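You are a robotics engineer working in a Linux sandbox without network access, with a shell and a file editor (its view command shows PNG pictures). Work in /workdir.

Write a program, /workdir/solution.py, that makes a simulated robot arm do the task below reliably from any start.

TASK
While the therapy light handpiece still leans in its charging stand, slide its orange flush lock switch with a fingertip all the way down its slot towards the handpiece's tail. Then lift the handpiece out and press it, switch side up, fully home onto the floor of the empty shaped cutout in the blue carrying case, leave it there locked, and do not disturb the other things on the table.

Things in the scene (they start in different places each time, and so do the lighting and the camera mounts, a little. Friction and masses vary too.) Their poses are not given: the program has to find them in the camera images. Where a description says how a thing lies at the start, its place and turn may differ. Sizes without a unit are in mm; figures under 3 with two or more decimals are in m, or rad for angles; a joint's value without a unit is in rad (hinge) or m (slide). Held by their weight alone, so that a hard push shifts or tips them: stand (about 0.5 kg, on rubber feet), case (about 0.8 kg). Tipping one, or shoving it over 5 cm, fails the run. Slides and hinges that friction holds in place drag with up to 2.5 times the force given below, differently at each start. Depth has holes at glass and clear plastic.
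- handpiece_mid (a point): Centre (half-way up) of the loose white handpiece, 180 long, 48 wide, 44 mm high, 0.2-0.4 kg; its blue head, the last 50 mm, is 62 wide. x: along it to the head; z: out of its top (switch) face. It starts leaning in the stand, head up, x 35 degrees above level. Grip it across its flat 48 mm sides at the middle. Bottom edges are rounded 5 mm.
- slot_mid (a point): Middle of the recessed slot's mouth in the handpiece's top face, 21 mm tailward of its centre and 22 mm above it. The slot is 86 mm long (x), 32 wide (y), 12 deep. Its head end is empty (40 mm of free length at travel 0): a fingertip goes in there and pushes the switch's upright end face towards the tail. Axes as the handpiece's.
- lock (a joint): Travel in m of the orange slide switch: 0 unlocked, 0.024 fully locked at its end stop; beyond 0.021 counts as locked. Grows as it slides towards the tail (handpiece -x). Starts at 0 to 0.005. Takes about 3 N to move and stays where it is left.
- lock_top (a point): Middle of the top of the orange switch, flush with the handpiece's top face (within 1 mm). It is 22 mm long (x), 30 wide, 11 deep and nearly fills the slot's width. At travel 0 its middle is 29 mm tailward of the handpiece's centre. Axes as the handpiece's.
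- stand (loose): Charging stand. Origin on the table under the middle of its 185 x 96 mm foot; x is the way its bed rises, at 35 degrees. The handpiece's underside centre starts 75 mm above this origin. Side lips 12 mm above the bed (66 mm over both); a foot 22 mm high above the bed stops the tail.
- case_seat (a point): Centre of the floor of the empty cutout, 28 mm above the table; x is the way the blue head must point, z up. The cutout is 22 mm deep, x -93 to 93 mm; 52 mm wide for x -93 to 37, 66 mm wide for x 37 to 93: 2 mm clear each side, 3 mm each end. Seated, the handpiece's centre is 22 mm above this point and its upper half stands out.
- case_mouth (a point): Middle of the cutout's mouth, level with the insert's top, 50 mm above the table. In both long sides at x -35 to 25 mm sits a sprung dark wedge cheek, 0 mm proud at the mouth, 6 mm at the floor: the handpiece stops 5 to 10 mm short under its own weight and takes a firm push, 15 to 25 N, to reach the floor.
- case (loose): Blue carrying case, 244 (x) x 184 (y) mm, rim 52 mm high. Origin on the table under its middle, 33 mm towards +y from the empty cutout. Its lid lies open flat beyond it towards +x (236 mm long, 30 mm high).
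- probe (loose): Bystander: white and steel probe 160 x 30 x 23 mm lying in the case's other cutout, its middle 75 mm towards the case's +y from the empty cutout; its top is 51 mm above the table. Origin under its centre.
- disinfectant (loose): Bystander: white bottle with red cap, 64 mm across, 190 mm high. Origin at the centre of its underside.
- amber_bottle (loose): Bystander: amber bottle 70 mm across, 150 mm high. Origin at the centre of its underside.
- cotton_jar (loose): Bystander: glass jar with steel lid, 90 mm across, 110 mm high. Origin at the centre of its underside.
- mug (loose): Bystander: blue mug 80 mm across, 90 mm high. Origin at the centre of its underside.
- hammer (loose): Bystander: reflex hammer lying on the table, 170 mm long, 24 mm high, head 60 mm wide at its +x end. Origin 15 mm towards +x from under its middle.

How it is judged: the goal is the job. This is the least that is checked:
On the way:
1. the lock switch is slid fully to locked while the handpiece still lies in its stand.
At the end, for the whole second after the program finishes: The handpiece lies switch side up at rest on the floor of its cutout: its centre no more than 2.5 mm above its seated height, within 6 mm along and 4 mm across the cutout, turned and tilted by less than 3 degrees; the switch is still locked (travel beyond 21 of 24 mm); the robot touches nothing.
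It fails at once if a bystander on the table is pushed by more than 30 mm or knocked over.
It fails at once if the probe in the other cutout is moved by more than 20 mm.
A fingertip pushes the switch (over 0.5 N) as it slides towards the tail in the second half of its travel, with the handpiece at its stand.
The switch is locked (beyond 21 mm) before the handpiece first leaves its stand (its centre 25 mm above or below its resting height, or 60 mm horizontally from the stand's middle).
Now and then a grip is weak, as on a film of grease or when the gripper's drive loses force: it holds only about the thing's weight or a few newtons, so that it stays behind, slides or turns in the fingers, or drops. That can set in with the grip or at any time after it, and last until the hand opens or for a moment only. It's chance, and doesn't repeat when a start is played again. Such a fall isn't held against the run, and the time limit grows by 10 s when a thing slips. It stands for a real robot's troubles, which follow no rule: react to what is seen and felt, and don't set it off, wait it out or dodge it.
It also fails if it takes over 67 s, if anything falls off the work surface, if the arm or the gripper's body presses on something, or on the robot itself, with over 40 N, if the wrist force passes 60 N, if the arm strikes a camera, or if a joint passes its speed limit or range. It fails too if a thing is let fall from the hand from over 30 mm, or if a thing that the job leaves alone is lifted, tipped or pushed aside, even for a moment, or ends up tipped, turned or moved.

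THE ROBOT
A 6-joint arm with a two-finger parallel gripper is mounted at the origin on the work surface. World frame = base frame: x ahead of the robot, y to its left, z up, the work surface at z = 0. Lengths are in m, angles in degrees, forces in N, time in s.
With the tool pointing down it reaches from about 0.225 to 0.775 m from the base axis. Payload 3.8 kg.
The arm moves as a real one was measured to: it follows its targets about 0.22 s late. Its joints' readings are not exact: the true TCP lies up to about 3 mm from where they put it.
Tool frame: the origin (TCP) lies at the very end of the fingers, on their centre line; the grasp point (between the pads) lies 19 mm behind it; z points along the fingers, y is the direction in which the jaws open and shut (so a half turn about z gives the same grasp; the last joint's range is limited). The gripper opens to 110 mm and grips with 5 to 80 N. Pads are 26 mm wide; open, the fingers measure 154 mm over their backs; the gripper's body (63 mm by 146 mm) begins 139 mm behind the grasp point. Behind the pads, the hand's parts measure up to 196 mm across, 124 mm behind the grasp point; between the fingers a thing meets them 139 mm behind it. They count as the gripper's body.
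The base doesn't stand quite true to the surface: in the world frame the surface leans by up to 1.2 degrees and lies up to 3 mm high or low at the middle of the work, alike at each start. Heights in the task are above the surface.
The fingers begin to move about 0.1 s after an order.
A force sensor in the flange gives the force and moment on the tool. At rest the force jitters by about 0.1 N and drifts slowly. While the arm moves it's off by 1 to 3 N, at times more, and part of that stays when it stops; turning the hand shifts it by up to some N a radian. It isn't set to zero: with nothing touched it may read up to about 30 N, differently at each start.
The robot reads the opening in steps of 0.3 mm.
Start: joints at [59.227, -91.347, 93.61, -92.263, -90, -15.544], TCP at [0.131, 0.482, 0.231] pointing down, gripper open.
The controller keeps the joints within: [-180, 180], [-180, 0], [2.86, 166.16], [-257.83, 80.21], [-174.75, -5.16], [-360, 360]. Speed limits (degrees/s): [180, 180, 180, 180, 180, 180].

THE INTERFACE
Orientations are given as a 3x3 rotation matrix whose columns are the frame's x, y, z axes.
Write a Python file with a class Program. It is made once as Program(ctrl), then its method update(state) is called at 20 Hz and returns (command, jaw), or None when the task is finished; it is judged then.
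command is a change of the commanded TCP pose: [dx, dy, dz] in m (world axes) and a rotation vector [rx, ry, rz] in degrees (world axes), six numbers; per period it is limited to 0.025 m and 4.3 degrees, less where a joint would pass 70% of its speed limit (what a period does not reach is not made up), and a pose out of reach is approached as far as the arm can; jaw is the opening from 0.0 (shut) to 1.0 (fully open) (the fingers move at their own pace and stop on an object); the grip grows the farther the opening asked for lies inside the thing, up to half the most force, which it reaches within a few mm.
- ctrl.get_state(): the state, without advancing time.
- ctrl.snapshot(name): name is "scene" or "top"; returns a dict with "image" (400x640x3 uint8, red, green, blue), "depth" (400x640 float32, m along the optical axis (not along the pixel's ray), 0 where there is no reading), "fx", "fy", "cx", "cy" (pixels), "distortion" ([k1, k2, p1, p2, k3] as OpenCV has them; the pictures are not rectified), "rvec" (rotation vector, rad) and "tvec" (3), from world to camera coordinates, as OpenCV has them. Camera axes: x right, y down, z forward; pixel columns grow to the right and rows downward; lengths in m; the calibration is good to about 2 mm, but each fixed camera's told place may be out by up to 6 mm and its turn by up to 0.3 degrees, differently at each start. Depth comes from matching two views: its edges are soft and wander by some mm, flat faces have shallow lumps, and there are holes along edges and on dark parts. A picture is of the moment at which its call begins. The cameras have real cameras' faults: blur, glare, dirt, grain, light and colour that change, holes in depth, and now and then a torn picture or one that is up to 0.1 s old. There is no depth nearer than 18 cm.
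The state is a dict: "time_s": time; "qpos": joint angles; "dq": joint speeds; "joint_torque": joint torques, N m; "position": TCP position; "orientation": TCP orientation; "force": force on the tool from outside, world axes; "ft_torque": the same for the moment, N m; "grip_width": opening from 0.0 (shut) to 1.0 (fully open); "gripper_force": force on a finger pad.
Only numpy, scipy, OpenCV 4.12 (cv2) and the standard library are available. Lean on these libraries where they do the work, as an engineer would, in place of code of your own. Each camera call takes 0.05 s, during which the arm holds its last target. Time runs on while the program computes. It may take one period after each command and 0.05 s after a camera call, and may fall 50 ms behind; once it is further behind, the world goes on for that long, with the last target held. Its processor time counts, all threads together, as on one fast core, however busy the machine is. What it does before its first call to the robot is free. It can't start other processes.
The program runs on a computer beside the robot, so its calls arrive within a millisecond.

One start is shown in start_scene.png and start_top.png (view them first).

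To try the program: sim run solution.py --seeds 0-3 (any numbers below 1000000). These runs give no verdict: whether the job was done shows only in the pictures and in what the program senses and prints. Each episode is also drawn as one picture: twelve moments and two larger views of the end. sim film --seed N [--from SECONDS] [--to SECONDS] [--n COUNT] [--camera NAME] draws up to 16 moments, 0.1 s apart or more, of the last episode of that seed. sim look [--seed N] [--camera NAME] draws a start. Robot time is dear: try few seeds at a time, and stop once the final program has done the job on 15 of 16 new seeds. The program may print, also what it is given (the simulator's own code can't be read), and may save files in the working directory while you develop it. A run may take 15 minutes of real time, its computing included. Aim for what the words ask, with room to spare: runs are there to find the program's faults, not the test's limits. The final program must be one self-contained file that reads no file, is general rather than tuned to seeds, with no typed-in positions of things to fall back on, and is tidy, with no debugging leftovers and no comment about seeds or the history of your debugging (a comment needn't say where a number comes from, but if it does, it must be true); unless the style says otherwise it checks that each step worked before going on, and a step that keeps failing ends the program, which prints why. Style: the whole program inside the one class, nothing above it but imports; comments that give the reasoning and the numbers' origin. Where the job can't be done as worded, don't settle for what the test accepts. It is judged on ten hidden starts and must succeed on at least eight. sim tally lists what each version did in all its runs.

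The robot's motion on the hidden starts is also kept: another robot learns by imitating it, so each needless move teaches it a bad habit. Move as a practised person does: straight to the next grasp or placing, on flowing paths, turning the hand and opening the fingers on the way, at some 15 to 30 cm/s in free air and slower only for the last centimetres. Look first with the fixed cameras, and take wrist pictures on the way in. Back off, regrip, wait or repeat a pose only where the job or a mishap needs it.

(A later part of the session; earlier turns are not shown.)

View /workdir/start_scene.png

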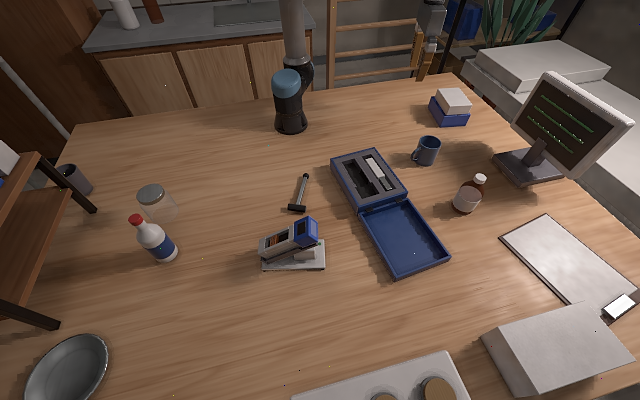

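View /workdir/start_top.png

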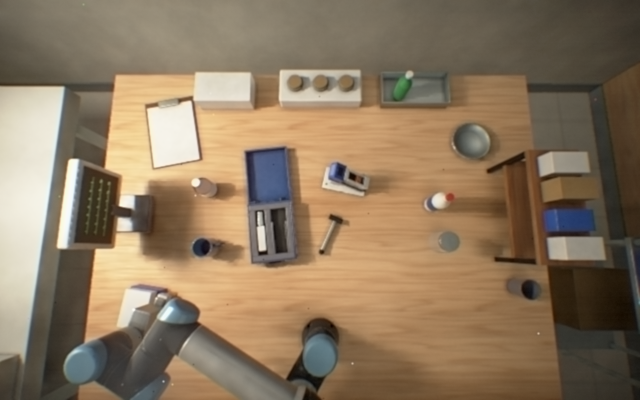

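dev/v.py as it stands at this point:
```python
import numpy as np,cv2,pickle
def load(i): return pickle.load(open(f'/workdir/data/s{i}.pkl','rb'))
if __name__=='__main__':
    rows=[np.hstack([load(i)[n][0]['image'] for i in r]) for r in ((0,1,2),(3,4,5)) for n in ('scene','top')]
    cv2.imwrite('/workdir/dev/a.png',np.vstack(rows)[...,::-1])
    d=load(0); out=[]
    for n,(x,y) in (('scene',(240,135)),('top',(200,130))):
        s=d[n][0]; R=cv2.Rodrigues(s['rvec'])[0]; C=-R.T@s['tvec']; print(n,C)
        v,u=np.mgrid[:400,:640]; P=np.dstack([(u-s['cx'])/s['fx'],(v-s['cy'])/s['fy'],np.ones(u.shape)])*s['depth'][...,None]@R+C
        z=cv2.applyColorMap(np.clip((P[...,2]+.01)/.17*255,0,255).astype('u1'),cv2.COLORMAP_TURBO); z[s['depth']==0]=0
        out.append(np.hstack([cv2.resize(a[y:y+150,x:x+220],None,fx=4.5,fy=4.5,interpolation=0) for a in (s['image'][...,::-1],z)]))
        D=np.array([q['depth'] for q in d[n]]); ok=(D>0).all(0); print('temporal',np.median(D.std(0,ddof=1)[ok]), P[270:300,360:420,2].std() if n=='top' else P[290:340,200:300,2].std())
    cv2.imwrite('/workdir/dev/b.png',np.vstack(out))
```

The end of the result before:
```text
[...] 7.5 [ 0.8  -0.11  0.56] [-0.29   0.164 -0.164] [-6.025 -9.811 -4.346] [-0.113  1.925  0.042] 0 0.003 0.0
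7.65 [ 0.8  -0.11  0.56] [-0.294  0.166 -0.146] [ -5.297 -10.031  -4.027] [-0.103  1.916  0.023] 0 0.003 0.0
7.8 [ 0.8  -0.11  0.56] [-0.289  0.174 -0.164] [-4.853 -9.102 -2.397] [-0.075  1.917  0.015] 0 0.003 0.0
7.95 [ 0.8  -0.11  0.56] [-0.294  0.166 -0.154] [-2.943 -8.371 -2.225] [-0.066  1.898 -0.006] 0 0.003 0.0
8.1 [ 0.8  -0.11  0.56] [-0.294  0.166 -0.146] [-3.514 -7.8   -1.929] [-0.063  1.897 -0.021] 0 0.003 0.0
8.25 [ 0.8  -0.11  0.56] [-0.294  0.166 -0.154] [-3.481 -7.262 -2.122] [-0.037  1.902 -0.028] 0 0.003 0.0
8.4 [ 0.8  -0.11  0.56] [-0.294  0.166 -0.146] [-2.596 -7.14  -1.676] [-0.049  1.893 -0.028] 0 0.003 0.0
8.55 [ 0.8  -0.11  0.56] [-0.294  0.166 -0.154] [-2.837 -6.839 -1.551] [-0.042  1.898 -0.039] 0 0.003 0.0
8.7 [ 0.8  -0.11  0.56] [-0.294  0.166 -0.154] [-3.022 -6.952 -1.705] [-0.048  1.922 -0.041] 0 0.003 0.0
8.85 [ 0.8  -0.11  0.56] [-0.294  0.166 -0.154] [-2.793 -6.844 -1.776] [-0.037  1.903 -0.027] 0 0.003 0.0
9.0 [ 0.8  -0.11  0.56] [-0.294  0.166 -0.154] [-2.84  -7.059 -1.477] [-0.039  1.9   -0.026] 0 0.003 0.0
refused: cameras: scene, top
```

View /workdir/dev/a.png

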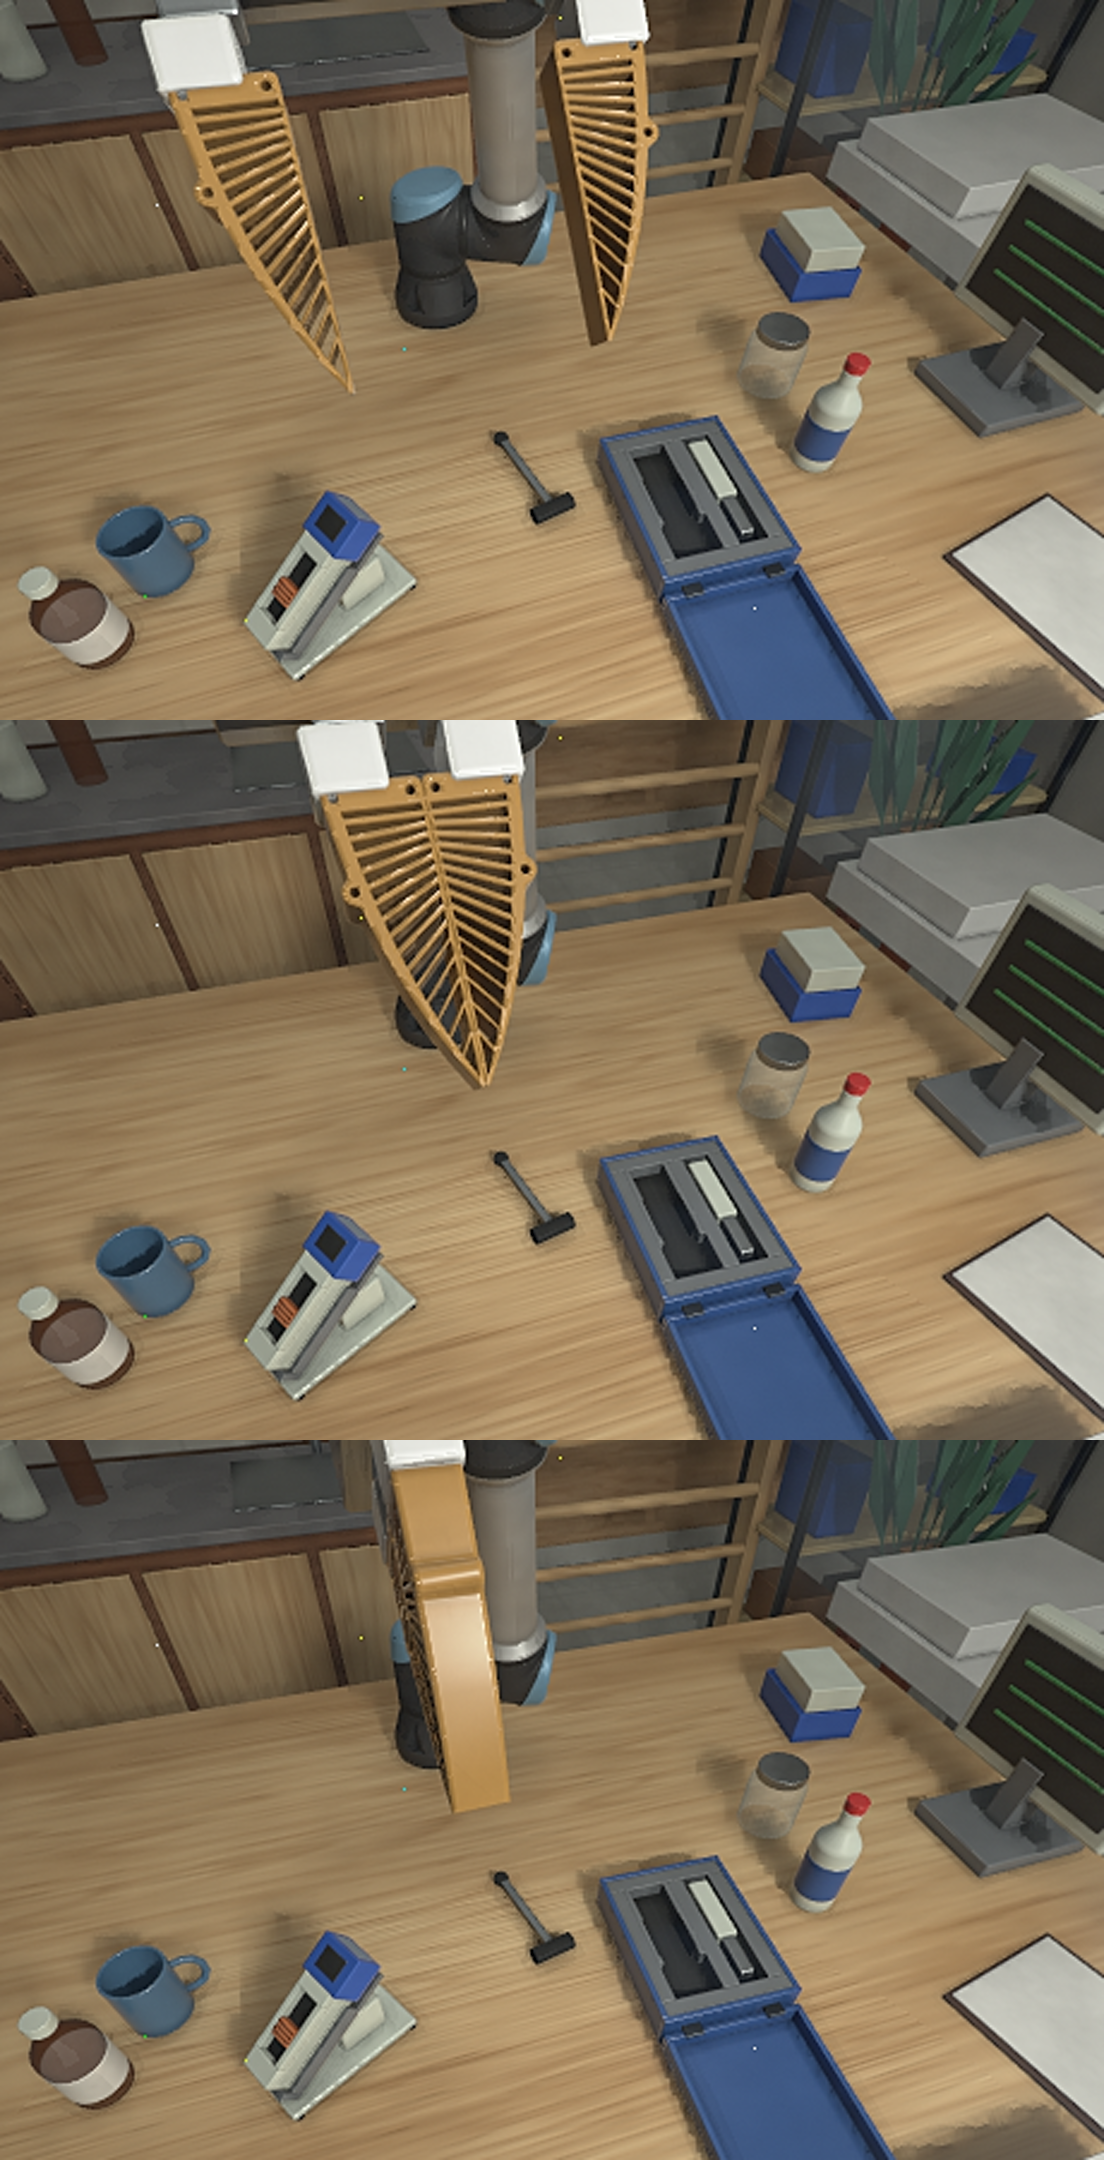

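```bash
cd /workdir; cat > dev/p1.py <<'E'
import numpy as np,cv2,pickle,time,sys
from scipy.spatial.transform import Rotation as Ro
from scipy.optimize import least_squares
from v import load
np.set_printoptions(precision=2,suppress=True,linewidth=200)
def view(sn):
    s=sn[0]; R=cv2.Rodrigues(s['rvec'])[0]; C=-R.T@s['tvec']; K=np.array([[s['fx'],0,s['cx']],[0,s['fy'],s['cy']],[0,0,1]])
    v,u=np.mgrid[:400,:640]; r=cv2.undistortPoints(np.dstack([u,v]).reshape(-1,1,2).astype('f4'),K,s['distortion']).reshape(400,640,2)
    D=np.array([q['depth'] for q in sn]); d=D.sum(0)/np.maximum((D>0).sum(0),1)
    P=np.dstack([r,np.ones(u.shape)])*d[...,None]@R+C
    img=np.mean([q['image'] for q in sn],0).astype('f4')
    ok=(d>0)&(P[...,0]>.15)&(P[...,0]<.8)&(abs(P[...,1])<.45)
    Q=P[ok]; m=abs(Q[:,2])<.03
    for t in (.012,.008,.006,.005):
        A=np.c_[Q[:,:2]-[.48,0],np.ones(len(Q))]; c=np.linalg.lstsq(A[m],Q[m,2],rcond=None)[0]; m=abs(A@c-Q[:,2])<t
    H=P[...,2]-(P[...,0]-.48)*c[0]-P[...,1]*c[1]-c[2]
    return dict(R=R,C=C,K=K,P=P,img=img,ok=ok,H=H,c=c,s=s,d=d)
def proj(v,X): return cv2.projectPoints(X.reshape(-1,3),v['s']['rvec'],v['s']['tvec'],v['K'],v['s']['distortion'])[0].reshape(X.shape[:-1]+(2,))
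def box(q,c,h):
    d=abs(q-c)-h; return np.linalg.norm(np.maximum(d,0),axis=1)+np.minimum(d.max(1),0)
def frame(v,x):
    c=v['c']; n=np.array([-c[0],-c[1],1]); n/=np.linalg.norm(n); y=np.cross(n,[np.cos(x[2]),np.sin(x[2]),0]); y/=np.linalg.norm(y)
    return np.c_[np.cross(y,n),y,n],np.array([x[0],x[1],(x[0]-.48)*c[0]+x[1]*c[1]+c[2]])
def hp(v,x):
    R,p=frame(v,x); return R@Ro.from_euler('y',-35,degrees=True).as_matrix(), p+R@[-.022*np.sin(.6109),0,.075+.022*np.cos(.6109)]
def find(v):
    out={}
    for nm,lo,hi in (('case',.04,.06),('hp',.062,.2)):
        m=v['ok']&(v['H']>lo)&(v['H']<hi); Q=v['P'][m]; h=v['H'][m]
        ij=((Q[:,:2]-[0,-.5])/.005).astype(int); g=np.zeros((200,200),'u1'); g[ij[:,0],ij[:,1]]=1
        g=cv2.morphologyEx(g,cv2.MORPH_CLOSE,np.ones((2,2)));g=cv2.morphologyEx(g,cv2.MORPH_OPEN,np.ones((3,3))); n,l=cv2.connectedComponents(g); l=l[ij[:,0],ij[:,1]]
        for k in range(1,n):
            q=Q[l==k]
            if len(q)<150: continue
            c,sz,a=cv2.minAreaRect(q[:,:2].astype('f4')); a=np.radians(a+(90 if sz[1]>sz[0] else 0)); L,W=max(sz),min(sz)
            if nm=='case' and abs(L-.244)<.03 and abs(W-.184)<.03: out[nm]=np.r_[c,a if np.cos(a)>0 else a-np.pi]
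            if nm=='hp' and abs(L-.165)<.035 and W<.09:
                if np.corrcoef(q[:,:2]@[np.cos(a),np.sin(a)],h[l==k])[0,1]<0: a+=np.pi
                def f(x):
                    R,p=hp(v,x); z=(q-p)@R; return np.minimum(box(z,[0,0,0],[.09,.024,.022]),box(z,[.065,0,0],[.025,.031,.022]))*1000
                out[nm]=least_squares(f,np.r_[c,a],loss='cauchy',f_scale=2).x
    return out
if __name__=='__main__':
  rows=[];hs=[]
  for i in range(6):
    d=load(i); row=[]
    for n in ('scene','top'):
        v=view(d[n]); o=find(v); print(i,n,np.degrees(v['c'][:2]),round(v['c'][2]*1000,1),{k:x*[1000,1000,57.3] for k,x in o.items()})
        z=cv2.applyColorMap(np.clip((v['H']+.01)/.02*255,0,255).astype('u1'),cv2.COLORMAP_TURBO); hs.append(z)
        yy,xx=np.mgrid[110:-110:-.667,-140:140:.667]/1000
        R,p=frame(v,o['case']); row.append(cv2.remap(v['img'],proj(v,np.dstack([xx,yy,xx*0+.05])@R.T+p).astype('f4'),None,2))
        R,p=hp(v,o['hp']); row.append(cv2.remap(v['img'],proj(v,np.dstack([xx*.75,yy*.75,xx*0+.022])@R.T+p).astype('f4'),None,2))
    rows.append(np.hstack(row))
  cv2.imwrite('dev/a.png',np.vstack(rows)[...,::-1].clip(0,255).astype('u1'))
  cv2.imwrite('dev/b.png',np.vstack([np.hstack(hs[0:6:2]),np.hstack(hs[1:6:2])]))
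E
python3 dev/p1.py
```

View /workdir/dev/a.png

View /workdir/dev/b.png

```text
0 scene [0.94 0.73] 9.0 {'case': array([ 532.38, -127.11,    5.93]), 'hp': array([541.9 , 146.18,  88.57])}
0 top [1.12 0.56] 3.7 {'case': array([ 544.04, -125.3 ,    5.8 ]), 'hp': array([547.95, 148.73,  89.37])}
1 scene [1.21 0.75] -0.5 {'case': array([574.62, 232.27,  -2.26]), 'hp': array([ 575.68, -251.58,  119.3 ])}
1 top [1.05 0.81] -1.6 {'case': array([572.06, 239.16,  -1.43]), 'hp': array([ 569.22, -243.43,  119.62])}
2 scene [1.26 0.66] -1.1 {'case': array([ 508.77, -262.77,  -12.18]), 'hp': array([591.97, 140.44,  70.92])}
2 top [1.35 0.46] 5.3 {'case': array([ 521.59, -264.52,  -10.01]), 'hp': array([599.34, 136.25,  71.36])}
3 scene [1.25 0.47] -1.7 {'case': array([499.59, 168.22,  -8.65]), 'hp': array([ 576.34, -244.49,  107.99])}
3 top [1.07 0.34] 3.5 {'case': array([508.28, 162.16,  -8.76]), 'hp': array([ 575.41, -248.25,  109.68])}
4 scene [1.03 0.55] 6.5 {'case': array([508.86, -87.62,  -8.25]), 'hp': array([602.78, 159.5 ,  57.32])}
4 top [1.01 0.48] -7.4 {'case': array([515.32, -88.05,  -7.89]), 'hp': array([605.07, 160.52,  60.27])}
5 scene [1.01 0.46] 3.8 {'case': array([536.43, 172.23, -11.06]), 'hp': array([ 529.97, -198.55,   70.53])}
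5 top [1.17 0.55] -1.3 {'case': array([540.1 , 174.51, -11.6 ]), 'hp': array([ 527.6 , -195.14,   69.76])}
```

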